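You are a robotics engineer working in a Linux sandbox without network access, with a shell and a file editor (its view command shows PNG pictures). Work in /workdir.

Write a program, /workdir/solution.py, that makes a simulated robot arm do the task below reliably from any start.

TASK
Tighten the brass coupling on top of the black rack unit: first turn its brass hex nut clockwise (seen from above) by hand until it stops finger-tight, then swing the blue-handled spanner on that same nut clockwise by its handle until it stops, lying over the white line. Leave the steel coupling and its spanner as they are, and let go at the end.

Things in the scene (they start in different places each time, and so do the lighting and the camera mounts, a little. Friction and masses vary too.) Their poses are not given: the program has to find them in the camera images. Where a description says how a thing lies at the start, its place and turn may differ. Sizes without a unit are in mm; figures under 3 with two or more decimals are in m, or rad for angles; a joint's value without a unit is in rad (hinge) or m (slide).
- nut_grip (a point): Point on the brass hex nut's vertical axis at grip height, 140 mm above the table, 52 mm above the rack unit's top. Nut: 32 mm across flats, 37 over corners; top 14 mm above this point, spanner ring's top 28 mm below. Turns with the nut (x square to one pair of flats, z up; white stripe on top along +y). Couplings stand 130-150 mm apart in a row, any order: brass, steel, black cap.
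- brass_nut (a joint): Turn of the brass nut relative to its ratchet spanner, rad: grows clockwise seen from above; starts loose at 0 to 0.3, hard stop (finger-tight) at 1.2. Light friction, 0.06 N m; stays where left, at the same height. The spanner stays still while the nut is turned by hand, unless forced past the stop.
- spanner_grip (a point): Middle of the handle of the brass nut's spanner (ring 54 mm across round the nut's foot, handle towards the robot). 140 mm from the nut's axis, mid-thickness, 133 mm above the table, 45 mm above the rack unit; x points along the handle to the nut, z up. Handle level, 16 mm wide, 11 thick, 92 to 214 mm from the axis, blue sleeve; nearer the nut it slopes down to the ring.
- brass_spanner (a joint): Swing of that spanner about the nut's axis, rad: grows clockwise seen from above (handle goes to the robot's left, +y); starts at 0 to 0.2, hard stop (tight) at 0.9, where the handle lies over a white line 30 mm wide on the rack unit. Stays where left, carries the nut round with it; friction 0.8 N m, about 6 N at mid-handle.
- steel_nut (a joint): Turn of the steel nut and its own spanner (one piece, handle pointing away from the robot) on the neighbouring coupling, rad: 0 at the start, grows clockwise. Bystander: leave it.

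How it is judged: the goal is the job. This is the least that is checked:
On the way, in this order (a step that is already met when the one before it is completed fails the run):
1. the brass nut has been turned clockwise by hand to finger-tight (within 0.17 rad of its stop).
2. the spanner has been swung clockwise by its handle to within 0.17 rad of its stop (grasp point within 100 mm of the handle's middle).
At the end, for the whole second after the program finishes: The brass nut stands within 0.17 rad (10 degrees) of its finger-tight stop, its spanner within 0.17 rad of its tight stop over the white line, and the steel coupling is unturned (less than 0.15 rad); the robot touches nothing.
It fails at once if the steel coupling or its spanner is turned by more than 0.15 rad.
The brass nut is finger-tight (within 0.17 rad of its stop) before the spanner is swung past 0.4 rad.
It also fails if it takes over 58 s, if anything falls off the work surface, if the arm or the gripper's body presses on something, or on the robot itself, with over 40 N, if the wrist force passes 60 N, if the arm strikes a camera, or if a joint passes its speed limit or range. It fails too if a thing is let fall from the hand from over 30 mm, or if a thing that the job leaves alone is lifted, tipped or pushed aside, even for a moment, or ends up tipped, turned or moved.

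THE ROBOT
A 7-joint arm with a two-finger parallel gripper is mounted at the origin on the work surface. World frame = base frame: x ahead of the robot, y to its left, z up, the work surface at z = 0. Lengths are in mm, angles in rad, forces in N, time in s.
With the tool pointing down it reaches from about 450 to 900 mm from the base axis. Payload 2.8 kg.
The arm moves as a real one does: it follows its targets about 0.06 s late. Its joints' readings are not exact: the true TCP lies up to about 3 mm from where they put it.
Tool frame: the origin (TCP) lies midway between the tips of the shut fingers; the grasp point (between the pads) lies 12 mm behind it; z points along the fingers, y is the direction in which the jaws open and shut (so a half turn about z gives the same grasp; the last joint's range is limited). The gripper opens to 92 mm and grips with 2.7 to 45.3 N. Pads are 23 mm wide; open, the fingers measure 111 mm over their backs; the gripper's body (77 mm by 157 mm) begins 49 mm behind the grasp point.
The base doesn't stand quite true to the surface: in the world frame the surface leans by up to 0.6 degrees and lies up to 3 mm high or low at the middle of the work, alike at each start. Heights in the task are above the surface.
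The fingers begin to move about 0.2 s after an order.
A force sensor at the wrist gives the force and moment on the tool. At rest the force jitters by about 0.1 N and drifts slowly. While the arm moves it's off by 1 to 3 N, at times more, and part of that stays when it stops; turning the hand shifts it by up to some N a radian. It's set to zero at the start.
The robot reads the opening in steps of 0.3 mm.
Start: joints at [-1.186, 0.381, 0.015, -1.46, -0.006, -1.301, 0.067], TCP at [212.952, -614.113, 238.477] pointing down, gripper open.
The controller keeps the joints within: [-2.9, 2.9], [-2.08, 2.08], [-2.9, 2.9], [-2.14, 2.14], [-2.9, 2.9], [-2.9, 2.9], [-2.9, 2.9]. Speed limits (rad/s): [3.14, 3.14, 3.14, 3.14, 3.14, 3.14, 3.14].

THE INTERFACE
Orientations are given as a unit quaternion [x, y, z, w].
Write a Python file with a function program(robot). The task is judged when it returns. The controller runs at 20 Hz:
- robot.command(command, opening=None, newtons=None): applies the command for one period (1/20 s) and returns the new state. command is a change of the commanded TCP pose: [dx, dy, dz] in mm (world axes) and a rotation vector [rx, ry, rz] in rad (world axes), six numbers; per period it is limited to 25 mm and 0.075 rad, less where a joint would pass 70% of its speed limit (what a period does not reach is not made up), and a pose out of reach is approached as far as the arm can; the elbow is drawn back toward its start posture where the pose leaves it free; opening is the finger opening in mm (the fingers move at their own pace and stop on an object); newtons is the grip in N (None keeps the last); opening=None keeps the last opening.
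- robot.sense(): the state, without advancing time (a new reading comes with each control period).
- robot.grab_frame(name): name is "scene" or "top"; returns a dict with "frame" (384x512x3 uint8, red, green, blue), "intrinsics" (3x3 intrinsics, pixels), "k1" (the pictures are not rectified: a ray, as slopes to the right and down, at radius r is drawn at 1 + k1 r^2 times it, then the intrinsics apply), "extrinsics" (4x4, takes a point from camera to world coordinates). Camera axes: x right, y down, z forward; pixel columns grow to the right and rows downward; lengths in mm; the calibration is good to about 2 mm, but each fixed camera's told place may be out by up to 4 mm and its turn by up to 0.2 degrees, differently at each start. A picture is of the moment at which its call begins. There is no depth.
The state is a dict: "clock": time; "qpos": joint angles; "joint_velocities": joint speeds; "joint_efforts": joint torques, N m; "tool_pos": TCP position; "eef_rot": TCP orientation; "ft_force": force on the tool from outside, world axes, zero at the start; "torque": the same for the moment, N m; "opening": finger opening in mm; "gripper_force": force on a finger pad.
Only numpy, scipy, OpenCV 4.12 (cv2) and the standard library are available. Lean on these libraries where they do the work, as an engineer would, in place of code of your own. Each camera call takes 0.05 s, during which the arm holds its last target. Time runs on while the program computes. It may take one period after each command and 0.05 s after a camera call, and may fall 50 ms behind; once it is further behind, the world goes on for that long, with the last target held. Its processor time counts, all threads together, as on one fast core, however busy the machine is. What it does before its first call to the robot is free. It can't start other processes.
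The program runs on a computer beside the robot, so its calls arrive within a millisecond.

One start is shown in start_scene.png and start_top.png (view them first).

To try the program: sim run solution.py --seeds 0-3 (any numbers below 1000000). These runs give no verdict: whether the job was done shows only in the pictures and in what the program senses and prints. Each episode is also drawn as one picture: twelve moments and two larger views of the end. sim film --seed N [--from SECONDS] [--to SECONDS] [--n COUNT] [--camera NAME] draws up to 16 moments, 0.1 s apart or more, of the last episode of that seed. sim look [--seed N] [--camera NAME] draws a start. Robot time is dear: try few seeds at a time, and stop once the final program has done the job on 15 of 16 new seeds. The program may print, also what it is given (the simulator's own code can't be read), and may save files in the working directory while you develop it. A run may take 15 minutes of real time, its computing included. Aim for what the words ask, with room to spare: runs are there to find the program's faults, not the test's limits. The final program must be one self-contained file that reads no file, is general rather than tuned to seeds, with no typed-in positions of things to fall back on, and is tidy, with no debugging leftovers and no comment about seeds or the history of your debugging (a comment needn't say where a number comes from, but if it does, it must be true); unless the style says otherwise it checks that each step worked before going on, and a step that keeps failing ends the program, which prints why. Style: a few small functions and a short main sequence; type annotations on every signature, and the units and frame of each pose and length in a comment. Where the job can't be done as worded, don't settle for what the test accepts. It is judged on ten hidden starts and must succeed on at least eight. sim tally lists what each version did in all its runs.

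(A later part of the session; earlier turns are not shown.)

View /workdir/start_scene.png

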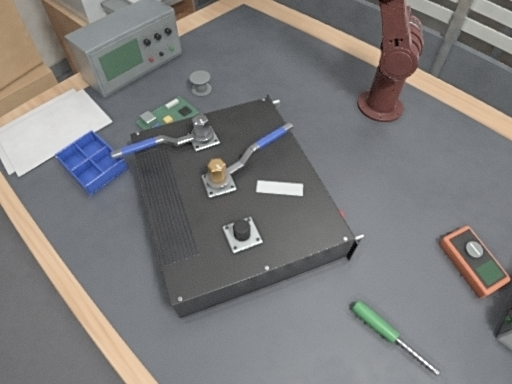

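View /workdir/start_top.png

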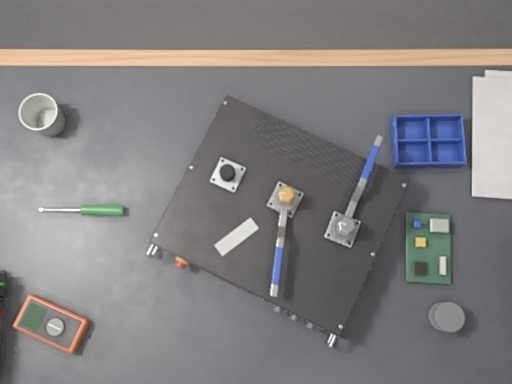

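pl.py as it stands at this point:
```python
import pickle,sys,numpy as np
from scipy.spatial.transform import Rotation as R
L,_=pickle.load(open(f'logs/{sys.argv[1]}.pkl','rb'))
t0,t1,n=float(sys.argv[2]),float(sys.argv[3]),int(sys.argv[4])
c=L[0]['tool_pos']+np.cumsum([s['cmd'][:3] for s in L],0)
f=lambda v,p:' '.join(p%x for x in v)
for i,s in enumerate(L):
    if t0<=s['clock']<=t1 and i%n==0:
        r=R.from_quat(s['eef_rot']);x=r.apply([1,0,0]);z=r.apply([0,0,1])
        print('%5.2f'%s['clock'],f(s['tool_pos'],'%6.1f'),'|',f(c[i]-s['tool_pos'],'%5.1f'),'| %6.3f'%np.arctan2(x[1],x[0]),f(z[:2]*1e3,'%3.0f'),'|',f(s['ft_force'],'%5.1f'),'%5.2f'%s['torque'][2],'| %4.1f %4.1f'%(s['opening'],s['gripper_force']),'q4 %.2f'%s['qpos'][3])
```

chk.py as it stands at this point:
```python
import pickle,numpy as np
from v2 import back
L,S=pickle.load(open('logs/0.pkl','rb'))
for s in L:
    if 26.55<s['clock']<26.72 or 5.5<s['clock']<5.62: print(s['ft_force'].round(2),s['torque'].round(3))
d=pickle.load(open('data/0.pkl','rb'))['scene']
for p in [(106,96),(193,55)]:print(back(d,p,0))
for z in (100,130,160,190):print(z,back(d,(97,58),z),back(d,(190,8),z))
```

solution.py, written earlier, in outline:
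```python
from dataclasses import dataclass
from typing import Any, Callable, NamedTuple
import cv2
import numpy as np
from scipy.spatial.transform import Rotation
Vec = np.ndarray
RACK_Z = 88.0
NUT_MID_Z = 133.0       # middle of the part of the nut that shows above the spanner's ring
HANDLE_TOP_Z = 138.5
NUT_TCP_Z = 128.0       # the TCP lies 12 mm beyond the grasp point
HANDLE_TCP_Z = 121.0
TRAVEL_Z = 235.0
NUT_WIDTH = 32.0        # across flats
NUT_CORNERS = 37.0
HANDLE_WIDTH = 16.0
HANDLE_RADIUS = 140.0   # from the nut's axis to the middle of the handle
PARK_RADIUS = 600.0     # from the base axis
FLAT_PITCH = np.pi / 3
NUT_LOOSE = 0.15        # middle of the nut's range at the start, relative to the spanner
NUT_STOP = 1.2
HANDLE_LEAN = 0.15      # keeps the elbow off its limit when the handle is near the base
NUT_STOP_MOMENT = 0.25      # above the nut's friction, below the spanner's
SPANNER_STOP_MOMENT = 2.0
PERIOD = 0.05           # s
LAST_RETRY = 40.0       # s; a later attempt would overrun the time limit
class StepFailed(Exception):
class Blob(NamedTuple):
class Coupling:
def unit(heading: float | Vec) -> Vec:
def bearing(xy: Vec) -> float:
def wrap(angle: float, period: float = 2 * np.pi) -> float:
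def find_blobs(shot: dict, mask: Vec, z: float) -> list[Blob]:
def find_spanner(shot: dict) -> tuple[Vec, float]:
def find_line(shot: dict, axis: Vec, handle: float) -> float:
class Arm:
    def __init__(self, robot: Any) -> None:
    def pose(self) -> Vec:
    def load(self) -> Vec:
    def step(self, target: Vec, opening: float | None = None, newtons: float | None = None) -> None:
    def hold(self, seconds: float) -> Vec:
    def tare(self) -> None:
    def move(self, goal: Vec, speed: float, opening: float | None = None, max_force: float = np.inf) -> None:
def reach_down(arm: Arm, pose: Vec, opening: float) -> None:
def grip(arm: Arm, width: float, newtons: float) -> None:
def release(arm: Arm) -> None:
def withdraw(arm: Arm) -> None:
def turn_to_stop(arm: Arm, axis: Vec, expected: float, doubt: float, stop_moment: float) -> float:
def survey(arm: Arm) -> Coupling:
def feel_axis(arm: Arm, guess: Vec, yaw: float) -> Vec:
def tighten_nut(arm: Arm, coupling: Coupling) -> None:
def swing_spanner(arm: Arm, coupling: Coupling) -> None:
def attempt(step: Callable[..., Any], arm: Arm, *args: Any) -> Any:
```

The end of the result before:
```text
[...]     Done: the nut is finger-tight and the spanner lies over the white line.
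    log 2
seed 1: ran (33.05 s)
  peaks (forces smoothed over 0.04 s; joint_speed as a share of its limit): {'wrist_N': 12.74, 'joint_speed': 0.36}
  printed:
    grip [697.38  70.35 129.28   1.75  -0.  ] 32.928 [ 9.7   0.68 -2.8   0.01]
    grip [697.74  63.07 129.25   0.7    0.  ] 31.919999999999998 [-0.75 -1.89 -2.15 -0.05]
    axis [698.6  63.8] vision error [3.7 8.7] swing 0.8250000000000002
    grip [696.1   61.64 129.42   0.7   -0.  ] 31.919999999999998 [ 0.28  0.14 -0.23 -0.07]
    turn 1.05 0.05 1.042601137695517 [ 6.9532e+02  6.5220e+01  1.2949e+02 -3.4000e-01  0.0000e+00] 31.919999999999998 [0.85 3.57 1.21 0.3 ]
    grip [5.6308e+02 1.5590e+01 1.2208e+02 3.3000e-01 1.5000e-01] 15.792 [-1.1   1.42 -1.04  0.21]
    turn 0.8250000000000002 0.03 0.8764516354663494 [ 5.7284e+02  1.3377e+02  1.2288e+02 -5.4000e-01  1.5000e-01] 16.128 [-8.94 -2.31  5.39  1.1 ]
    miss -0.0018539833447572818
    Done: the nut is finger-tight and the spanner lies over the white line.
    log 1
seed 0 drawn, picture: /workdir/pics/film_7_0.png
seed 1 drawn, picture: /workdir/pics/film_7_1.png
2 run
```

```bash
cd /workdir; python3 pl.py 2 0 1.3 2; python3 pl.py 2 5 14 2;  python3 pl.py 2 15.5 30.5 2; sim film --seed 0 --from 6 --to 30 --n 12
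```

```text
 0.05  215.8 -612.3  237.1 |   0.0   0.0   0.0 | -1.235   3   3 |  -0.0  -0.1   0.1 -0.01 | 91.7  0.0 q4 -1.46
 0.15  215.9 -612.3  237.1 |  -0.0  -0.0   0.0 | -1.235   3   3 |   0.1   0.1  -0.0 -0.00 | 91.7  0.0 q4 -1.46
 0.25  215.9 -612.3  237.1 |  -0.0  -0.0  -0.0 | -1.235   3   3 |  -0.1  -0.2   0.0 -0.00 | 91.7  0.0 q4 -1.46
 0.35  215.9 -612.3  237.1 |  -0.0  -0.0  -0.0 | -1.235   3   3 |   0.0   0.2   0.1 -0.01 | 91.7  0.0 q4 -1.46
 0.45  215.9 -612.3  237.1 |  -0.0  -0.0  -0.0 | -1.235   3   3 |   0.1  -0.1   0.1  0.00 | 91.7  0.0 q4 -1.46
 0.55  215.9 -612.3  237.1 |  -0.0  -0.0   0.0 | -1.235   3   3 |  -0.1  -0.3  -0.1 -0.01 | 91.7  0.0 q4 -1.46
 0.65  215.9 -612.3  237.1 |  -0.0  -0.0  -0.0 | -1.235   3   3 |  -0.1  -0.1   0.1 -0.00 | 91.7  0.0 q4 -1.46
 0.75  215.9 -612.3  237.1 |  -0.0  -0.0  -0.0 | -1.235   3   3 |   0.1  -0.0   0.2 -0.01 | 91.7  0.0 q4 -1.46
 0.85  215.9 -612.3  237.1 |  -0.0  -0.0   0.0 | -1.235   3   3 |  -0.0  -0.1   0.0  0.01 | 91.7  0.0 q4 -1.46
 0.95  215.9 -612.3  237.1 |  -0.0  -0.0   0.0 | -1.235   3   3 |  -0.0  -0.3   0.1  0.00 | 91.7  0.0 q4 -1.46
 1.10  215.8 -612.3  237.1 |   0.4   0.2  -0.0 | -1.235   2   3 |   0.1   0.0  -0.1 -0.01 | 91.7  0.0 q4 -1.46
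 1.20  215.7 -612.5  237.4 |   3.5   1.5  -0.3 | -1.232  -1   1 |   0.2   0.2  -0.3  0.01 | 91.7  0.0 q4 -1.46
 1.30  217.2 -612.1  238.0 |   7.8   3.4  -1.0 | -1.221  -2  -0 |  -0.5  -0.1  -0.0 -0.01 | 86.4  0.0 q4 -1.46
 5.00  585.4  187.1  236.8 |   0.8   5.6  -1.8 |  2.113   5   3 |  -0.1  -5.7   0.1  0.05 | 80.0  0.0 q4 -1.64
 5.10  581.4  197.1  236.6 |   1.2   5.0  -1.6 |  2.151   4   3 |  -1.0  -5.3  -0.6  0.07 | 80.0  0.0 q4 -1.64
 5.20  578.0  204.5  236.1 |   1.9   4.4  -1.1 |  2.180   2   3 |  -0.4  -5.9  -0.5  0.05 | 80.0  0.0 q4 -1.64
 5.30  575.3  209.4  235.6 |   3.0   3.7  -0.6 |  2.200   1   3 |   0.1  -5.4  -0.3  0.05 | 80.0  0.0 q4 -1.64
 5.40  573.6  211.7  235.6 |   4.1   2.7  -0.6 |  2.210  -0   2 |  -0.5  -5.1  -0.4  0.06 | 80.0  0.0 q4 -1.64
 5.50  573.8  212.0  236.5 |   3.9   2.5  -1.6 |  2.211   1   2 |  -0.4  -5.7  -0.2  0.06 | 80.0  0.0 q4 -1.64
 5.60  574.1  211.9  237.3 |   3.6   2.6  -2.3 |  2.210   2   2 |  -0.4  -5.8  -0.1  0.04 | 80.0  0.0 q4 -1.63
 5.70  574.4  212.0  237.2 |   3.3   2.5  -2.2 |  2.210   2   3 |  -0.4  -5.5  -0.1  0.04 | 80.0  0.0 q4 -1.63
 5.80  574.7  212.2  236.5 |   3.0   2.3  -3.4 |  2.210   2   3 |  -0.1  -5.5   0.2  0.04 | 80.0  0.0 q4 -1.63
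 5.90  574.9  212.3  233.7 |   2.8   2.2  -6.0 |  2.210   1   3 |  -0.2  -5.9   0.5  0.05 | 80.0  0.0 q4 -1.63
 6.00  576.2  213.0  227.4 |   1.5   1.5  -8.0 |  2.210   5   5 |   0.5  -5.1   0.7  0.06 | 80.0  0.0 q4 -1.63
 6.10  576.0  213.1  217.4 |   1.7   1.4  -8.3 |  2.210   4   5 |   0.0  -5.1   0.4  0.06 | 80.0  0.0 q4 -1.64
 6.20  575.2  212.7  205.7 |   2.6   1.8  -8.4 |  2.210   2   4 |  -0.3  -5.6   0.4  0.04 | 80.0  0.0 q4 -1.66
 6.30  574.6  212.5  193.0 |   3.1   2.0  -8.3 |  2.210   0   3 |  -0.8  -6.1   0.1  0.04 | 80.0  0.0 q4 -1.67
 6.40  574.6  212.6  180.1 |   3.1   1.8  -8.2 |  2.210   0   4 |  -0.4  -5.6  -0.4  0.04 | 80.0  0.0 q4 -1.68
 6.50  574.5  212.7  167.3 |   3.2   1.7  -7.7 |  2.210   0   4 |  -0.8  -5.6  -0.3  0.05 | 80.0  0.0 q4 -1.70
 6.60  574.5  212.8  155.5 |   3.2   1.7  -7.0 |  2.210   0   4 |  -0.4  -5.9  -0.2  0.05 | 80.0  0.0 q4 -1.71
 6.70  574.6  212.7  145.1 |   3.1   1.8  -6.0 |  2.210   1   4 |   0.5  -5.6   0.2  0.03 | 80.0  0.0 q4 -1.71
 6.80  574.7  212.5  136.9 |   3.0   2.0  -4.6 |  2.211   1   3 |  -0.4  -5.6  -0.2  0.05 | 80.0  0.0 q4 -1.72
 6.90  574.8  212.3  131.4 |   2.9   2.1  -2.9 |  2.211   1   3 |  -0.5  -5.7   0.4  0.02 | 80.0  0.0 q4 -1.72
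 7.00  574.8  212.4  129.3 |   3.0   2.0  -1.3 |  2.211   2   3 |  -0.2  -5.3  -0.0  0.06 | 80.0  0.0 q4 -1.72
 7.10  574.1  212.2  128.7 |   3.7   2.2  -0.7 |  2.211   1   3 |  -0.2  -5.3   0.1  0.04 | 80.0  0.0 q4 -1.72
 7.20  573.2  212.2  128.2 |   4.5   2.3  -0.2 |  2.211  -1   2 |  -0.6  -5.5  -0.1  0.04 | 80.0  0.0 q4 -1.72
 7.30  573.5  213.0  128.5 |   4.2   1.5  -0.5 |  2.212  -0   3 |  -0.1  -5.6  -0.1  0.05 | 80.0  0.0 q4 -1.72
 7.40  573.7  214.4  128.9 |   4.0   0.0  -0.9 |  2.214   0   4 |  -0.3  -5.2   0.1  0.04 | 80.0  0.0 q4 -1.72
 7.50  574.3  213.7  129.1 |   3.4   0.8  -1.1 |  2.213   1   4 |  -0.1  -5.7   0.0  0.04 | 80.0  0.0 q4 -1.72
 7.60  574.6  213.2  129.2 |   3.2   1.3  -1.2 |  2.212   2   4 |  -0.1  -5.5  -0.1  0.03 | 80.0  0.0 q4 -1.72
 7.70  574.7  213.0  129.3 |   3.0   1.5  -1.3 |  2.211   2   4 |  -0.1  -5.5  -0.0  0.04 | 80.0  0.0 q4 -1.71
 7.80  574.8  212.8  129.3 |   2.9   1.6  -1.3 |  2.211   2   4 |   0.1  -5.3  -0.1  0.05 | 80.0  0.0 q4 -1.71
 7.90  574.8  212.7  129.4 |   2.9   1.7  -1.4 |  2.211   2   4 |  -0.1  -5.3  -0.2  0.04 | 77.6  0.0 q4 -1.71
 8.00  574.8  212.7  129.4 |   2.9   1.8  -1.4 |  2.211   2   4 |  -0.1  -5.3  -0.1  0.03 | 70.2  0.0 q4 -1.71
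 8.10  574.8  212.7  129.4 |   2.9   1.8  -1.4 |  2.211   2   4 |   0.1  -5.2   0.0  0.04 | 62.2  0.0 q4 -1.71
 8.20  574.8  212.7  129.4 |   2.9   1.8  -1.4 |  2.211   2   4 |   0.0  -5.5  -0.1  0.04 | 54.4  0.0 q4 -1.71
 8.30  574.8  212.7  129.4 |   2.9   1.8  -1.4 |  2.211   2   4 |   0.1  -5.4  -0.2  0.04 | 46.4  0.0 q4 -1.71
 8.40  572.1  210.2  129.1 |   5.6   4.2  -1.1 |  2.203  -7   0 | -12.3  -9.1   5.4 -0.01 | 38.3  5.6 q4 -1.71
 8.50  569.6  208.3  128.9 |   8.1   6.1  -0.9 |  2.201 -14  -3 | -18.7 -10.9   9.9  0.01 | 31.9 14.9 q4 -1.71
 8.60  569.5  208.3  129.0 |   8.2   6.2  -1.0 |  2.202 -13  -3 | -14.6  -9.7   7.8 -0.01 | 31.9 14.9 q4 -1.71
 8.70  569.4  208.2  128.9 |   0.1   0.1  -0.9 |  2.207   2   5 |   1.0  -4.1  -3.0  0.05 | 31.9 15.0 q4 -1.72
 8.80  569.4  208.2  129.0 |   0.1   0.1  -1.0 |  2.208   6   6 |   4.0  -3.7  -2.5 -0.02 | 31.9 15.1 q4 -1.72
 8.90  569.4  208.2  129.0 |  -0.0   0.0  -1.0 |  2.209   7   6 |   6.3  -2.7  -4.5 -0.02 | 31.9 15.1 q4 -1.72
 9.00  569.4  208.2  129.0 |   0.0   0.0  -1.0 |  2.209   8   7 |   7.8  -2.3  -5.7 -0.03 | 31.9 15.1 q4 -1.72
 9.10  569.4  208.2  129.0 |  -0.0  -0.0  -1.0 |  2.209   9   7 |   9.2  -1.7  -7.1 -0.02 | 31.9 15.1 q4 -1.72
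 9.20  569.3  208.2  129.0 |   0.0  -0.0  -1.0 |  2.209  10   7 |  10.6  -1.5  -8.6 -0.03 | 31.9 15.1 q4 -1.72
 9.30  569.3  208.2  129.0 |   0.0  -0.0  -1.0 |  2.209  10   7 |  11.1  -1.4  -8.7 -0.03 | 31.9 15.1 q4 -1.72
 9.40  569.3  208.2  129.0 |   0.0  -0.0  -1.0 |  2.209  10   7 |  11.2  -1.4  -8.7 -0.04 | 31.9 15.1 q4 -1.72
 9.50  565.8  206.0  129.0 |   3.6   2.2  -1.0 |  2.209  -1   3 |  -0.8  -5.7  -1.1  0.04 | 48.0  0.0 q4 -1.72
 9.60  567.1  206.4  129.2 |   2.3   1.8  -1.2 |  2.209   4   5 |   0.1  -5.6   0.1  0.05 | 60.1  0.0 q4 -1.72
 9.70  566.4  206.4  129.3 |   3.0   1.8  -1.3 |  2.207   3   4 |  -0.2  -5.6   0.1  0.05 | 61.8  0.0 q4 -1.72
 9.80  565.6  206.0  129.7 |   3.8   2.2  -1.7 |  2.178   1   3 |  -0.3  -5.4   0.1  0.05 | 61.8  0.0 q4 -1.72
 9.90  565.1  205.8  129.9 |   4.2   2.4  -1.9 |  2.121  -1   2 |  -0.8  -5.3  -0.2  0.05 | 61.8  0.0 q4 -1.72
10.00  565.1  205.8  129.9 |   4.3   2.4  -1.9 |  2.042  -0   2 |  -0.7  -5.1  -0.3  0.05 | 61.8  0.0 q4 -1.72
10.10  565.0  205.8  129.9 |   4.3   2.4  -1.9 |  1.946  -0   2 |  -0.6  -5.5   0.1  0.04 | 61.8  0.0 q4 -1.71
10.20  565.0  205.8  129.9 |   4.3   2.4  -1.9 |  1.839   0   2 |  -1.5  -5.2  -0.3  0.06 | 61.8  0.0 q4 -1.71
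10.30  565.0  205.9  129.9 |   4.3   2.3  -1.9 |  1.725   0   1 |  -1.4  -5.6   0.3  0.05 | 61.8  0.0 q4 -1.71
10.40  565.0  205.9  129.9 |   4.3   2.3  -1.9 |  1.608   1   1 |  -2.1  -4.9   0.1  0.04 | 61.8  0.0 q4 -1.70
10.50  565.1  206.0  129.9 |   4.3   2.2  -1.9 |  1.493   1   1 |  -2.0  -5.2   0.5  0.05 | 61.8  0.0 q4 -1.70
10.60  565.1  206.0  129.9 |   4.2   2.2  -1.9 |  1.390   1   1 |  -1.9  -5.1   0.2  0.06 | 61.8  0.0 q4 -1.70
10.70  565.1  206.0  129.9 |   4.3   2.2  -1.9 |  1.300   1   0 |  -2.0  -4.9   0.5  0.04 | 61.8  0.0 q4 -1.70
10.80  565.1  206.1  129.9 |   4.3   2.1  -1.9 |  1.230   1  -0 |  -3.1  -5.0   0.0  0.04 | 61.8  0.0 q4 -1.69
10.90  565.1  206.1  129.9 |   4.3   2.1  -1.9 |  1.183   1  -0 |  -2.5  -4.5   0.0  0.04 | 61.8  0.0 q4 -1.69
11.00  565.1  206.1  129.9 |   4.2   2.1  -1.9 |  1.165   2  -0 |  -2.5  -4.4  -0.4  0.04 | 61.8  0.0 q4 -1.69
11.10  565.5  206.1  129.8 |   3.9   2.1  -1.8 |  1.162   2   0 |  -2.8  -4.8  -0.2  0.04 | 61.8  0.0 q4 -1.69
11.20  565.9  206.4  129.7 |   3.5   1.8  -1.7 |  1.163   3   0 |  -2.9  -4.3  -0.2  0.04 | 61.8  0.0 q4 -1.69
11.30  566.2  206.7  129.5 |   3.1   1.5  -1.5 |  1.163   3   0 |  -2.9  -4.5  -0.1  0.04 | 61.8  0.0 q4 -1.69
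11.40  566.5  206.8  129.4 |   2.8   1.4  -1.4 |  1.163   4   0 |  -3.0  -4.5   0.0  0.04 | 61.8  0.0 q4 -1.69
11.50  566.9  206.7  129.3 |   2.5   1.5  -1.3 |  1.163   4   0 |  -3.0  -4.3  -0.4  0.06 | 61.8  0.0 q4 -1.69
11.60  567.1  206.7  129.1 |   2.2   1.5  -1.1 |  1.163   4   0 |  -3.0  -4.4  -0.1  0.04 | 55.8  0.0 q4 -1.69
11.70  567.4  206.7  129.0 |   2.0   1.5  -1.0 |  1.163   4   0 |  -2.9  -4.5  -0.3  0.04 | 48.0  0.0 q4 -1.69
11.80  567.3  206.7  128.9 |   2.1   1.5  -1.0 |  1.163   4   1 |  -2.7  -4.4   0.0  0.04 | 40.3  0.0 q4 -1.69
11.90  567.9  206.6  129.1 |   1.4   1.6  -1.1 |  1.164   7   1 |  -1.9  -4.6  -0.4  0.05 | 32.3  0.5 q4 -1.69
12.00  567.9  206.6  129.1 |   1.5   1.6  -1.1 |  1.165   7   2 |  -2.1  -4.3  -0.7  0.07 | 31.9 15.0 q4 -1.70
12.10  567.8  206.6  129.1 |   0.8   1.9  -1.1 |  1.165   8   2 |   0.1  -3.7  -2.7  0.05 | 31.9 15.0 q4 -1.70
12.20  567.8  206.5  129.1 |   0.9   2.0  -1.1 |  1.165   8   2 |   3.2  -2.5  -4.8  0.06 | 31.9 15.0 q4 -1.70
12.30  567.8  206.5  129.1 |   0.8   2.0  -1.1 |  1.165   8   2 |   2.9  -2.5  -4.8  0.06 | 31.9 15.0 q4 -1.70
12.40  567.8  206.5  129.1 |   0.8   2.0  -1.1 |  1.165   8   2 |   3.0  -2.5  -4.7  0.06 | 31.9 15.0 q4 -1.70
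12.50  567.8  206.5  129.1 |   0.8   2.0  -1.1 |  1.165   8   2 |   3.2  -2.6  -4.6  0.06 | 31.9 15.0 q4 -1.70
12.60  567.8  206.5  129.1 |   0.8   2.0  -1.1 |  1.165   8   2 |   3.4  -2.6  -4.8  0.07 | 31.9 15.0 q4 -1.70
12.70  567.8  206.5  129.1 |   0.8   2.0  -1.1 |  1.165   8   2 |   3.2  -2.4  -4.8  0.08 | 31.9 15.0 q4 -1.70
12.80  567.8  206.5  129.1 |   0.8   2.0  -1.1 |  1.165   8   2 |   3.1  -2.4  -4.7  0.08 | 31.9 15.0 q4 -1.70
12.90  566.2  205.8  129.3 |   2.4   2.7  -1.3 |  1.164   4   0 |  -2.9  -4.3  -0.1  0.05 | 37.6  0.0 q4 -1.70
13.00  564.8  205.4  129.5 |   3.8   3.1  -1.5 |  1.163   0  -1 |  -2.7  -4.6  -0.1  0.05 | 56.8  0.0 q4 -1.70
13.10  565.1  205.9  129.6 |   3.5   2.6  -1.6 |  1.163   2  -1 |  -2.7  -4.3  -0.2  0.05 | 61.2  0.0 q4 -1.70
13.20  565.2  206.7  129.6 |   3.5   2.0  -1.6 |  1.164   3  -0 |  -2.7  -4.4   0.2  0.03 | 61.8  0.0 q4 -1.70
13.30  565.2  207.6  129.5 |   3.6   1.3  -1.5 |  1.165   3   0 |  -2.7  -4.7  -0.4  0.05 | 61.8  0.0 q4 -1.70
13.40  565.3  208.0  129.5 |   3.5   0.9  -1.5 |  1.165   3   0 |  -3.0  -4.5  -0.0  0.06 | 61.8  0.0 q4 -1.70
13.50  565.5  207.7  129.4 |   3.2   1.2  -1.4 |  1.165   4   0 |  -3.0  -4.4  -0.1  0.03 | 61.8  0.0 q4 -1.70
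13.60  565.8  207.4  129.4 |   3.0   1.5  -1.4 |  1.164   4   0 |  -3.0  -4.5  -0.0  0.03 | 61.8  0.0 q4 -1.70
13.70  565.8  207.2  129.4 |   3.0   1.7  -1.4 |  1.164   4   0 |  -2.8  -4.5  -0.1  0.05 | 61.8  0.0 q4 -1.70
13.80  565.9  207.1  129.4 |   2.9   1.8  -1.4 |  1.163   4   0 |  -3.0  -4.6   0.0  0.06 | 61.8  0.0 q4 -1.70
13.90  565.9  207.0  129.4 |   2.9   1.9  -1.4 |  1.163   4   0 |  -2.9  -4.5   0.1  0.05 | 61.8  0.0 q4 -1.70
14.00  565.9  207.0  129.4 |   2.9   1.9  -1.4 |  1.163   4   0 |  -2.8  -4.4  -0.0  0.04 | 59.5  0.0 q4 -1.70
15.50  567.8  206.7  129.5 |   1.0   2.2  -1.5 |  1.134   8   2 |   2.3  -3.2  -3.2  0.11 | 31.9 24.9 q4 -1.70
15.60  567.7  206.8  129.5 |   1.0   2.2  -1.5 |  1.115   8   2 |   4.0  -2.7  -5.0  0.10 | 31.9 24.9 q4 -1.70
15.70  567.7  206.8  129.6 |   1.1   2.1  -1.6 |  1.087   9   2 |   6.1  -1.5  -7.9  0.10 | 31.9 24.9 q4 -1.70
15.80  567.5  206.8  129.6 |   1.2   2.1  -1.6 |  1.049  10   2 |   7.4  -0.7  -8.7  0.11 | 31.9 24.9 q4 -1.70
15.90  567.5  206.9  129.6 |   1.3   2.0  -1.6 |  1.010  10   2 |   7.8  -0.6  -8.7  0.11 | 31.9 24.9 q4 -1.70
16.00  567.4  206.9  129.6 |   1.4   2.0  -1.6 |  0.970  10   2 |   7.1  -0.6  -7.9  0.11 | 31.9 24.9 q4 -1.70
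16.10  567.3  207.0  129.6 |   1.5   1.9  -1.6 |  0.930  10   2 |   6.9  -0.5  -7.7  0.10 | 31.9 24.9 q4 -1.70
16.20  567.2  207.1  129.6 |   1.6   1.8  -1.6 |  0.890  10   2 |   6.0  -0.8  -7.7  0.12 | 31.9 24.9 q4 -1.70
16.30  567.2  207.1  129.6 |   1.6   1.8  -1.6 |  0.850  10   2 |   5.6  -0.9  -7.2  0.11 | 31.9 24.9 q4 -1.70
16.40  567.1  207.2  129.6 |   1.7   1.7  -1.6 |  0.810  10   2 |   4.6  -0.9  -6.8  0.10 | 31.9 24.9 q4 -1.70
16.50  567.0  207.3  129.6 |   1.8   1.6  -1.6 |  0.770  10   2 |   5.1  -0.4  -6.8  0.11 | 31.9 24.9 q4 -1.70
16.60  566.9  207.4  129.6 |   1.8   1.5  -1.6 |  0.731  10   1 |   4.8  -0.6  -6.6  0.12 | 31.9 24.9 q4 -1.70
16.70  566.9  207.4  129.6 |   1.9   1.5  -1.6 |  0.691   9   1 |   4.5  -0.2  -6.7  0.11 | 31.9 24.9 q4 -1.70
16.80  566.8  207.5  129.6 |   2.0   1.4  -1.6 |  0.651   9   1 |   4.9  -0.2  -6.4  0.11 | 31.9 24.9 q4 -1.69
16.90  566.8  207.6  129.6 |   2.0   1.3  -1.6 |  0.611   9   1 |   5.1  -0.1  -6.4  0.11 | 31.9 24.9 q4 -1.69
17.00  566.7  207.7  129.6 |   2.1   1.2  -1.6 |  0.571   9   1 |   4.5  -0.3  -6.3  0.12 | 31.9 24.9 q4 -1.69
17.10  566.6  207.8  129.6 |   2.1   1.1  -1.6 |  0.532   9   1 |   4.8   0.2  -6.1  0.12 | 31.9 24.9 q4 -1.69
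17.20  566.6  207.9  129.6 |   2.2   1.0  -1.6 |  0.492   9   0 |   4.6  -0.2  -6.4  0.11 | 31.9 24.9 q4 -1.69
17.30  566.5  208.0  129.6 |   2.3   0.9  -1.6 |  0.452   9   0 |   4.1   0.1  -6.3  0.12 | 31.9 24.9 q4 -1.69
17.40  566.5  208.1  129.6 |   2.3   0.8  -1.6 |  0.412   9   0 |   4.1   0.2  -6.3  0.11 | 31.9 24.9 q4 -1.69
17.50  566.4  208.2  129.6 |   2.3   0.7  -1.6 |  0.372   9  -0 |   4.3   0.4  -6.3  0.11 | 31.9 24.9 q4 -1.69
17.60  566.4  208.3  129.6 |   2.4   0.6  -1.6 |  0.333   8  -0 |   4.4   0.6  -6.8  0.12 | 31.9 24.9 q4 -1.69
17.70  566.4  208.3  129.6 |   2.4   0.6  -1.6 |  0.293   8  -0 |   4.2   0.7  -6.2  0.12 | 31.9 24.9 q4 -1.69
17.80  566.3  208.4  129.6 |   2.4   0.5  -1.6 |  0.256   8  -1 |   4.7   0.9  -5.9  0.10 | 31.9 24.9 q4 -1.69
17.90  566.3  208.5  129.6 |   2.5   0.4  -1.6 |  0.228   8  -1 |   4.7   1.1  -6.2  0.11 | 31.9 24.9 q4 -1.69
18.00  566.3  208.6  129.6 |   2.5   0.3  -1.6 |  0.207   8  -1 |   4.8   1.2  -6.1  0.10 | 31.9 24.9 q4 -1.69
18.10  566.3  208.6  129.6 |   2.5   0.3  -1.6 |  0.192   8  -1 |   4.9   0.9  -6.3  0.11 | 31.9 24.9 q4 -1.69
18.20  566.3  208.6  129.6 |   2.5   0.3  -1.6 |  0.180   8  -1 |   4.3   0.7  -5.5  0.09 | 31.9 24.9 q4 -1.69
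18.30  566.3  208.7  129.6 |   2.5   0.2  -1.6 |  0.173   7  -1 |   3.9   0.4  -3.2  0.09 | 31.9 24.9 q4 -1.69
18.40  566.3  208.7  129.5 |   2.5   0.2  -1.5 |  0.167   7  -2 |   2.7   0.1  -1.0  0.10 | 31.9 24.9 q4 -1.69
18.50  566.3  208.7  129.5 |   2.5   0.2  -1.5 |  0.162   6  -2 |   1.7  -0.3  -0.1  0.10 | 31.9 24.9 q4 -1.69
18.60  566.3  208.7  129.5 |   2.5   0.2  -1.5 |  0.157   6  -2 |   1.1  -0.2  -0.6  0.11 | 31.9 24.9 q4 -1.69
18.70  566.3  208.7  129.5 |   2.5   0.2  -1.5 |  0.151   5  -2 |   1.7   0.1  -1.3  0.09 | 31.9 24.9 q4 -1.69
18.80  566.3  208.7  129.5 |   2.5   0.2  -1.5 |  0.145   4  -2 |   1.3   0.5  -2.1  0.09 | 31.9 24.9 q4 -1.69
18.90  566.3  208.7  129.5 |   2.5   0.2  -1.5 |  0.139   4  -2 |   1.3   0.8  -2.4  0.09 | 31.9 24.9 q4 -1.69
19.00  566.3  208.7  129.5 |   2.5   0.2  -1.5 |  0.134   4  -2 |   1.1   0.6  -2.2  0.10 | 31.9 24.9 q4 -1.69
19.10  566.3  208.7  129.5 |   2.5   0.2  -1.5 |  0.129   4  -2 |   1.4   0.9  -2.2  0.11 | 31.9 24.9 q4 -1.69
19.20  566.3  208.7  129.5 |   2.5   0.2  -1.5 |  0.124   4  -2 |   1.4   0.9  -2.2  0.11 | 31.9 24.9 q4 -1.69
19.30  566.3  208.7  129.5 |   2.5   0.2  -1.5 |  0.119   4  -2 |   1.1   1.1  -2.3  0.10 | 31.9 24.9 q4 -1.69
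19.40  566.3  208.8  129.5 |   2.5   0.1  -1.5 |  0.114   4  -2 |   1.2   0.9  -2.5  0.12 | 31.9 24.9 q4 -1.69
19.50  566.3  208.8  129.5 |   2.5   0.1  -1.5 |  0.110   4  -2 |   1.3   1.2  -2.3  0.15 | 31.9 24.9 q4 -1.69
19.60  566.3  208.8  129.5 |   2.5   0.1  -1.5 |  0.108   4  -2 |   1.6   1.1  -2.2  0.36 | 31.9 24.9 q4 -1.69
19.70  566.2  208.7  129.7 |   0.1   0.0  -0.1 |  0.110  10  -1 |  12.8   3.0 -14.9  0.30 | 31.9 24.9 q4 -1.70
19.80  566.2  208.7  129.6 |   0.1   0.0  -0.1 |  0.110  11  -1 |  11.9   3.7 -12.0  0.24 | 31.9 24.9 q4 -1.70
19.90  561.1  206.7  130.0 |   5.1   2.0  -0.4 |  0.105  -3  -6 |  -6.2  -2.1   0.4  0.02 | 37.6  0.0 q4 -1.70
20.00  561.3  205.8  130.6 |   5.0   3.0  -1.0 |  0.104  -1  -6 |  -3.0  -1.6   0.1  0.02 | 56.8  0.0 q4 -1.70
20.10  562.4  206.2  131.1 |   3.9   2.5   0.2 |  0.105   3  -4 |  -3.1  -1.7  -0.3  0.04 | 61.2  0.0 q4 -1.70
20.20  561.2  205.9  135.6 |   5.0   2.9   8.2 |  0.105   1  -5 |  -3.3  -1.9  -1.0  0.02 | 61.8  0.0 q4 -1.70
20.30  560.4  205.5  152.1 |   5.9   3.3  12.3 |  0.105  -2  -6 |  -3.1  -1.3  -0.4  0.02 | 61.8  0.0 q4 -1.68
20.40  562.2  206.3  175.1 |   4.1   2.5  13.2 |  0.105   4  -4 |  -3.0  -1.4   0.0  0.01 | 61.8  0.0 q4 -1.66
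20.50  562.5  206.6  199.5 |   3.8   2.2  11.7 |  0.105   5  -3 |  -3.7  -1.9  -0.0  0.02 | 61.8  0.0 q4 -1.63
20.60  562.7  206.6  220.6 |   3.5   2.1   7.7 |  0.105   7  -3 |  -2.5  -1.8   0.4  0.03 | 61.8  0.0 q4 -1.61
20.70  563.0  206.7  233.9 |   3.3   2.1   1.1 |  0.106   7  -2 |  -2.8  -1.6   0.5  0.02 | 61.8  0.0 q4 -1.59
20.80  562.2  206.0  236.7 |   1.0  -1.1  -1.7 |  0.111   5  -2 |  -3.5  -1.5  -0.1  0.02 | 61.8  0.0 q4 -1.59
20.90  558.0  199.9  237.3 |  -2.9  -5.1  -2.3 |  0.155  -2  -3 |  -2.7  -1.3  -0.6  0.03 | 61.8  0.0 q4 -1.60
21.00  548.2  187.5  237.3 |  -5.1  -7.1  -2.3 |  0.230 -19  -8 |  -3.6  -1.9  -0.0  0.02 | 56.1  0.0 q4 -1.62
21.10  534.9  171.8  237.3 |  -6.6  -7.7  -2.3 |  0.329 -39 -17 |  -2.4  -1.9   0.3  0.02 | 55.1  0.0 q4 -1.65
21.20  519.8  154.5  237.4 |  -7.4  -7.0  -2.4 |  0.438 -59 -33 |  -3.0  -2.8   0.8  0.03 | 55.1  0.0 q4 -1.68
21.30  504.4  136.7  237.5 |  -7.5  -4.2  -2.5 |  0.549 -76 -52 |  -3.4  -2.5  -0.2  0.04 | 55.1  0.0 q4 -1.71
21.40  489.5  123.2  237.6 |  -6.0  -2.9  -2.6 |  0.651 -88 -73 |  -3.5  -2.3  -0.0  0.04 | 55.1  0.0 q4 -1.74
21.50  477.6  113.0  237.7 |  -3.6  -0.8  -2.7 |  0.730 -95 -92 |  -3.7  -3.6  -0.1  0.04 | 55.1  0.0 q4 -1.77
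21.60  470.5  107.4  237.8 |  -0.1   1.9  -2.8 |  0.776 -98 -103 |  -3.6  -3.6   0.5  0.05 | 55.1  0.0 q4 -1.79
21.70  468.9  106.3  237.5 |   1.5   3.0  -2.5 |  0.786 -99 -106 |  -3.4  -3.6   0.2  0.03 | 55.1  0.0 q4 -1.79
21.80  468.5  106.8  237.3 |   1.9   2.4  -2.3 |  0.788 -99 -106 |  -3.1  -3.3   0.3  0.04 | 55.1  0.0 q4 -1.79
21.90  468.1  107.5  237.2 |   2.4   1.7  -2.2 |  0.790 -99 -107 |  -3.3  -3.4   0.4  0.04 | 55.1  0.0 q4 -1.79
22.00  467.5  108.2  236.8 |   3.0   1.1  -3.6 |  0.792 -100 -107 |  -3.6  -3.4   0.9  0.05 | 55.1  0.0 q4 -1.79
22.10  467.4  108.5  233.8 |   3.1   0.7  -5.5 |  0.793 -99 -107 |  -3.3  -3.7   1.1  0.06 | 55.1  0.0 q4 -1.80
22.20  467.4  108.1  227.2 |   3.0   1.2  -6.6 |  0.792 -99 -107 |  -3.3  -3.3   0.3  0.04 | 55.1  0.0 q4 -1.81
22.30  467.5  107.7  218.2 |   2.9   1.5  -7.3 |  0.792 -100 -108 |  -3.1  -3.0   0.5  0.05 | 55.1  0.0 q4 -1.82
22.40  467.6  107.4  207.4 |   2.9   1.8  -7.7 |  0.791 -100 -108 |  -3.5  -3.2   0.5  0.03 | 55.1  0.0 q4 -1.83
22.50  467.6  107.3  195.5 |   2.9   1.9  -8.0 |  0.791 -101 -108 |  -3.5  -3.5   0.7  0.03 | 55.1  0.0 q4 -1.85
22.60  467.6  107.3  182.9 |   2.9   1.9  -8.1 |  0.790 -101 -108 |  -4.0  -3.3   0.8  0.04 | 55.1  0.0 q4 -1.86
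22.70  467.5  107.3  170.2 |   2.9   1.9  -7.9 |  0.790 -101 -108 |  -3.3  -3.2   0.6  0.04 | 55.1  0.0 q4 -1.87
22.80  467.5  107.3  158.0 |   2.9   1.9  -7.4 |  0.790 -101 -108 |  -3.4  -3.3   0.0  0.05 | 55.1  0.0 q4 -1.89
22.90  467.5  107.3  146.7 |   2.9   1.9  -6.7 |  0.790 -101 -108 |  -3.3  -3.1   0.4  0.05 | 55.1  0.0 q4 -1.90
23.00  467.5  107.4  137.0 |   3.0   1.9  -5.7 |  0.790 -101 -108 |  -3.8  -3.6   0.3  0.05 | 55.1  0.0 q4 -1.91
23.10  467.5  107.4  129.3 |   3.0   1.9  -4.4 |  0.790 -102 -108 |  -3.6  -3.1   0.3  0.05 | 55.1  0.0 q4 -1.92
23.20  467.5  107.4  124.3 |   3.0   1.9  -2.8 |  0.790 -102 -108 |  -3.8  -3.2   0.2  0.04 | 55.1  0.0 q4 -1.92
23.30  467.5  107.4  122.4 |   3.0   1.9  -1.4 |  0.790 -101 -108 |  -3.3  -3.3   0.3  0.05 | 55.1  0.0 q4 -1.92
23.40  467.5  107.4  122.3 |   2.9   1.9  -1.3 |  0.790 -101 -108 |  -3.3  -3.4   0.4  0.04 | 55.1  0.0 q4 -1.92
23.50  467.5  107.4  122.4 |   3.0   1.9  -1.4 |  0.789 -101 -107 |  -3.2  -3.3   0.3  0.05 | 55.1  0.0 q4 -1.92
23.60  467.5  107.4  122.4 |   3.0   1.9  -1.4 |  0.789 -101 -107 |  -3.2  -3.2   0.5  0.03 | 55.1  0.0 q4 -1.92
23.70  467.4  107.4  122.4 |   3.0   1.9  -1.4 |  0.789 -101 -107 |  -3.3  -3.5   0.6  0.05 | 55.1  0.0 q4 -1.92
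23.80  467.4  107.3  122.3 |   3.1   1.9  -1.3 |  0.789 -101 -108 |  -3.2  -3.4   0.5  0.06 | 55.1  0.0 q4 -1.92
23.90  467.3  107.3  122.2 |   3.2   1.9  -1.2 |  0.790 -102 -108 |  -3.3  -3.3   0.4  0.04 | 49.1  0.0 q4 -1.92
24.00  467.2  107.3  122.2 |   3.2   2.0  -1.2 |  0.790 -102 -108 |  -3.5  -3.5   0.3  0.05 | 41.3  0.0 q4 -1.92
24.10  467.2  107.3  122.1 |   3.3   2.0  -1.1 |  0.790 -102 -108 |  -3.3  -3.5   0.3  0.03 | 33.6  0.0 q4 -1.92
24.20  467.2  107.3  122.1 |   3.3   2.0  -1.1 |  0.790 -102 -108 |  -3.2  -3.5   0.4  0.05 | 25.5  0.0 q4 -1.92
24.30  467.2  107.2  122.1 |   2.6   2.8  -1.1 |  0.789 -102 -108 |  -2.6  -4.3  -0.7  0.09 | 17.5  1.9 q4 -1.92
24.40  467.7  106.7  122.1 |   2.1   3.2  -1.1 |  0.788 -101 -107 |  -0.4  -4.7  -0.3  0.10 | 15.8 30.0 q4 -1.92
24.50  467.7  106.7  122.1 |   2.6   2.7  -1.1 |  0.787 -101 -107 |   0.3  -4.0  -0.7  0.16 | 15.8 30.0 q4 -1.92
24.60  467.7  106.7  122.1 |   2.6   2.7  -1.1 |  0.787 -101 -107 |   0.5  -3.7  -1.3  0.16 | 15.8 30.0 q4 -1.92
24.70  467.7  106.7  122.1 |   2.6   2.7  -1.1 |  0.788 -100 -107 |   1.2  -4.1  -2.6  0.14 | 15.8 30.0 q4 -1.92
24.80  467.7  106.7  122.1 |   2.6   2.7  -1.1 |  0.788 -100 -108 |   0.8  -4.2  -2.2  0.12 | 15.8 30.0 q4 -1.92
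24.90  467.7  106.7  122.2 |   2.4   2.9  -1.2 |  0.788 -100 -108 |   1.2  -4.7  -3.1  0.12 | 15.8 30.0 q4 -1.92
25.00  467.7  106.7  122.2 |   1.7   3.6  -1.2 |  0.787 -100 -110 |   1.7  -5.0  -5.5  0.18 | 15.8 30.0 q4 -1.92
25.10  467.2  107.1  122.2 |   1.3   4.1  -1.2 |  0.781 -100 -110 |   1.3  -5.7  -5.8  0.28 | 15.8 30.0 q4 -1.92
25.20  466.2  108.1  122.2 |   0.9   4.5  -1.2 |  0.770 -103 -109 |   0.5  -5.9  -4.6  0.38 | 15.8 30.0 q4 -1.92
25.30  464.6  109.8  122.2 |   0.7   4.8  -1.2 |  0.752 -106 -107 |  -1.0  -6.1  -1.4  0.49 | 15.8 30.1 q4 -1.92
25.40  462.1  112.5  122.2 |   0.5   5.1  -1.2 |  0.727 -108 -104 |  -1.2  -5.8  -1.4  0.50 | 15.8 30.1 q4 -1.93
25.50  458.9  116.2  122.2 |   0.3   5.6  -1.2 |  0.694 -112 -100 |  -0.8  -5.6  -1.9  0.49 | 15.8 30.1 q4 -1.93
25.60  455.4  120.5  122.2 |   0.4   5.7  -1.2 |  0.654 -115 -96 |  -0.9  -6.2  -2.1  0.50 | 15.8 30.1 q4 -1.93
25.70  452.0  125.1  122.2 |   0.6   5.7  -1.2 |  0.615 -119 -91 |  -1.9  -5.8  -1.2  0.52 | 15.8 30.1 q4 -1.93
25.80  448.8  129.7  122.3 |   0.8   5.8  -1.3 |  0.575 -123 -86 |  -2.1  -5.6  -1.6  0.53 | 15.8 30.1 q4 -1.93
25.90  445.7  134.5  122.3 |   1.0   5.8  -1.3 |  0.536 -126 -81 |  -1.9  -5.1  -1.2  0.55 | 15.8 30.1 q4 -1.94
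26.00  442.9  139.4  122.3 |   1.2   5.9  -1.3 |  0.496 -129 -76 |  -2.4  -5.2  -0.7  0.56 | 15.8 30.1 q4 -1.94
26.10  440.2  144.5  122.3 |   1.4   5.9  -1.3 |  0.456 -132 -71 |  -2.3  -5.4   0.2  0.57 | 15.8 30.1 q4 -1.94
26.20  437.7  149.6  122.4 |   1.7   5.8  -1.4 |  0.417 -135 -66 |  -3.0  -5.4  -0.6  0.57 | 15.8 30.1 q4 -1.94
26.30  435.5  154.8  122.4 |   1.9   5.8  -1.4 |  0.377 -137 -61 |  -2.1  -4.6   0.9  0.57 | 15.8 30.1 q4 -1.94
26.40  433.4  160.1  122.4 |   2.1   5.8  -1.4 |  0.338 -139 -55 |  -0.6  -4.8   3.2  0.58 | 15.8 30.1 q4 -1.94
26.50  431.6  165.5  122.4 |   2.3   5.8  -1.4 |  0.298 -141 -50 |  -0.4  -3.8   2.5  0.57 | 15.8 30.1 q4 -1.94
26.60  430.0  171.1  122.5 |   2.6   5.6  -1.5 |  0.258 -142 -44 |   1.0  -3.5  -1.1  0.53 | 15.8 30.1 q4 -1.93
26.70  428.6  176.6  122.6 |   2.8   5.6  -1.6 |  0.219 -143 -38 |   2.2  -3.0  -3.9  0.57 | 15.8 30.1 q4 -1.93
26.80  427.4  182.1  122.6 |   3.0   5.6  -1.6 |  0.179 -144 -32 |   2.0  -3.5  -3.6  0.59 | 15.8 30.1 q4 -1.93
26.90  426.5  187.7  122.6 |   3.2   5.6  -1.6 |  0.140 -145 -26 |   1.9  -3.2  -3.6  0.62 | 15.8 30.1 q4 -1.93
27.00  425.7  193.2  122.7 |   3.4   5.3  -1.7 |  0.101 -146 -21 |   1.5  -3.2  -2.6  0.62 | 15.8 30.1 q4 -1.93
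27.10  425.3  197.9  122.7 |   3.6   4.5  -1.7 |  0.068 -147 -16 |   2.4  -2.9  -2.8  0.62 | 15.8 30.1 q4 -1.92
27.20  425.1  201.2  122.7 |   3.8   4.0  -1.7 |  0.045 -147 -12 |   1.3  -3.1  -2.4  0.66 | 15.8 30.1 q4 -1.92
27.30  425.0  203.8  122.7 |   3.8   3.4  -1.7 |  0.026 -147  -9 |   1.6  -2.7  -2.6  0.67 | 15.8 30.1 q4 -1.92
27.40  424.9  205.9  122.7 |   3.9   2.8  -1.7 |  0.011 -148  -6 |   0.3  -2.5  -0.8  0.69 | 15.8 30.2 q4 -1.92
27.50  424.9  207.4  122.7 |   3.9   2.4  -1.7 |  0.001 -149  -4 |  -1.0  -2.0   0.6  0.72 | 15.8 30.2 q4 -1.91
27.60  424.9  208.5  122.7 |   3.9   2.1  -1.7 | -0.007 -149  -3 |  -2.0  -2.3   1.6  0.73 | 15.8 30.2 q4 -1.91
27.70  424.9  209.4  122.7 |   3.9   1.8  -1.7 | -0.013 -149  -3 |  -2.1  -2.6   1.7  0.69 | 15.8 30.1 q4 -1.91
27.80  424.9  210.0  122.7 |   3.9   1.9  -1.7 | -0.018 -149  -2 |  -2.1  -2.3   2.1  0.72 | 15.8 30.2 q4 -1.91
27.90  424.9  210.8  122.7 |   4.0   1.8  -1.7 | -0.023 -149  -1 |  -2.1  -2.7   2.3  0.70 | 15.8 30.2 q4 -1.91
28.00  424.9  211.5  122.7 |   4.0   1.8  -1.7 | -0.028 -150  -1 |  -2.2  -2.4   2.6  0.71 | 15.8 30.2 q4 -1.91
28.10  424.9  212.3  122.7 |   4.0   1.7  -1.7 | -0.033 -150   0 |  -2.5  -2.6   3.5  0.70 | 15.8 30.2 q4 -1.91
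28.20  424.9  213.2  122.7 |   4.0   1.5  -1.7 | -0.038 -149   1 |  -3.3  -2.8   4.0  0.65 | 15.8 30.1 q4 -1.91
28.30  425.0  213.9  122.7 |   4.0   1.6  -1.7 | -0.043 -150   2 |  -4.3  -2.3   5.4  0.68 | 15.8 30.1 q4 -1.91
28.40  425.0  214.5  122.7 |   4.0   1.6  -1.7 | -0.048 -150   3 |  -4.8  -2.4   6.0  0.70 | 15.8 30.1 q4 -1.91
28.50  425.0  215.2  122.7 |   4.0   1.6  -1.7 | -0.053 -150   4 |  -5.0  -2.5   5.9  0.71 | 15.8 30.2 q4 -1.91
28.60  425.0  215.9  122.7 |   4.0   1.7  -1.7 | -0.058 -150   5 |  -4.8  -2.0   5.8  0.74 | 15.8 30.2 q4 -1.91
28.70  425.0  216.1  122.7 |   4.0   2.2  -1.7 | -0.062 -150   5 |  -5.7  -3.2   7.1  0.84 | 15.8 30.3 q4 -1.91
28.80  425.1  216.1  122.7 |   4.1   2.8  -1.7 | -0.067 -150   5 |  -6.4  -4.3   7.6  0.93 | 16.1 30.4 q4 -1.91
28.90  425.1  216.1  122.7 |   4.1   3.5  -1.7 | -0.072 -150   5 |  -7.2  -5.4   8.6  1.00 | 16.1 30.5 q4 -1.91
29.00  425.1  216.1  122.7 |   4.1   4.2  -1.7 | -0.077 -150   5 |  -7.6  -6.0   9.4  1.06 | 16.1 30.6 q4 -1.91
29.10  425.2  216.1  122.7 |   4.1   4.9  -1.7 | -0.083 -151   5 |  -8.4  -6.3   9.7  1.02 | 16.1 30.7 q4 -1.91
29.20  425.2  216.2  122.7 |   4.2   5.6  -1.7 | -0.089 -151   6 |  -9.1  -6.7  10.3  1.09 | 16.1 30.9 q4 -1.91
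29.30  425.2  216.2  122.7 |   4.2   6.3  -1.7 | -0.095 -152   7 |  -9.5  -6.7  10.3  1.12 | 16.5 31.1 q4 -1.91
29.40  425.3  216.2  122.7 |   4.2   6.9  -1.7 | -0.101 -152   7 | -10.0  -7.0  10.8  1.15 | 16.5 31.3 q4 -1.91
29.50  425.4  216.2  122.7 |   4.2   7.6  -1.7 | -0.107 -152   7 | -10.4  -7.0  10.9  1.11 | 16.5 31.2 q4 -1.91
29.60  425.4  216.2  122.7 |   4.3   8.3  -1.7 | -0.113 -153   8 | -11.2  -7.7  11.8  1.15 | 16.8 31.4 q4 -1.91
29.70  425.4  216.2  122.6 |   4.3   9.0  -1.6 | -0.119 -154   8 | -11.6  -8.0  12.1  1.18 | 16.8 31.6 q4 -1.91
29.80  425.5  216.2  122.6 |   4.3   9.7  -1.6 | -0.125 -154   9 | -12.6  -8.3  13.1  1.22 | 16.8 31.8 q4 -1.91
29.90  425.5  216.2  122.6 |   4.4  10.4  -1.6 | -0.131 -154   9 | -12.8  -8.9  13.3  1.27 | 16.8 31.9 q4 -1.90
30.00  425.6  216.3  122.8 |  -0.1  -0.0  -0.2 | -0.131 -148  16 |  -2.0  -1.7  -2.5  0.99 | 17.1 31.5 q4 -1.91
30.10  425.5  216.3  122.8 |  -0.1  -0.0  -0.2 | -0.130 -146  18 |   1.6  -1.1  -3.2  0.95 | 16.8 31.4 q4 -1.91
30.20  423.3  216.9  122.9 |   2.2  -0.6  -0.3 | -0.151 -153  23 |  -4.5  -0.0   0.3 -0.03 | 22.5  0.0 q4 -1.91
30.30  422.9  216.0  123.4 |   2.5   0.2  -0.8 | -0.143 -153  22 |  -2.6  -1.0   0.3  0.03 | 42.0  0.0 q4 -1.91
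30.40  422.7  215.3  124.0 |   2.7   0.9   0.3 | -0.140 -153  20 |  -2.5  -0.8   0.0  0.02 | 46.4  0.0 q4 -1.91
30.50  420.6  213.6  128.5 |   4.8   2.7   7.4 | -0.138 -157  17 |  -3.1  -1.0  -1.0  0.04 | 47.0  0.0 q4 -1.91
picture: /workdir/pics/part_0_0.png
```

View /workdir/pics/part_0_0.png

```bash
cd /workdir; cat > chk.py <<'E'
import pickle,numpy as np,cv2,glob
import solution as s
felt={0:(568.8,208.9),1:(698.6,63.8),2:(557.6,-3)}
for k in range(3):
    d=pickle.load(open(f'data/{k}.pkl','rb'))
    for n in('top','scene'):
        try:a,h=s.find_spanner(d[n]);print(k,n,(a-felt[k]).round(1),round(h,3))
        except s.StepFailed as e:print(k,n,e)
bad=[]
for f in sorted(glob.glob('looks/*_scene.png')):
    try:s.find_spanner(dict(d['scene'],frame=cv2.imread(f)[...,::-1].copy()))
    except s.StepFailed as e:bad.append(f)
print(bad)
E
python3 chk.py
```

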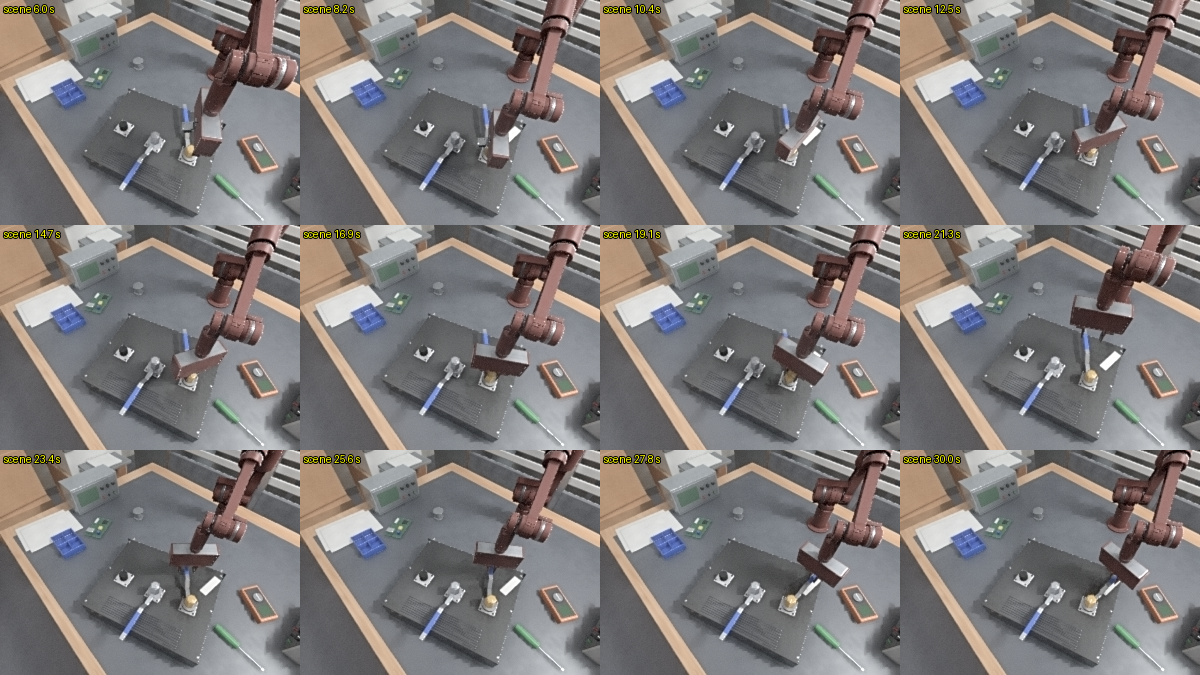

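```text
0 top [9.1 5.6] -2.351
0 scene [-6.3 -1.3] -2.336
1 top [3.8 8.8] -2.807
1 scene [ 1.3 -0.3] -2.822
2 top [9.1 1.4] 2.88
2 scene saw 0 brass nuts with a blue handle instead of one
['looks/101_scene.png', 'looks/103_scene.png', 'looks/107_scene.png', 'looks/109_scene.png', 'looks/111_scene.png', 'looks/113_scene.png', 'looks/118_scene.png', 'looks/121_scene.png', 'looks/122_scene.png', 'looks/123_scene.png', 'looks/128_scene.png', 'looks/129_scene.png', 'looks/135_scene.png', 'looks/137_scene.png', 'looks/139_scene.png']
```

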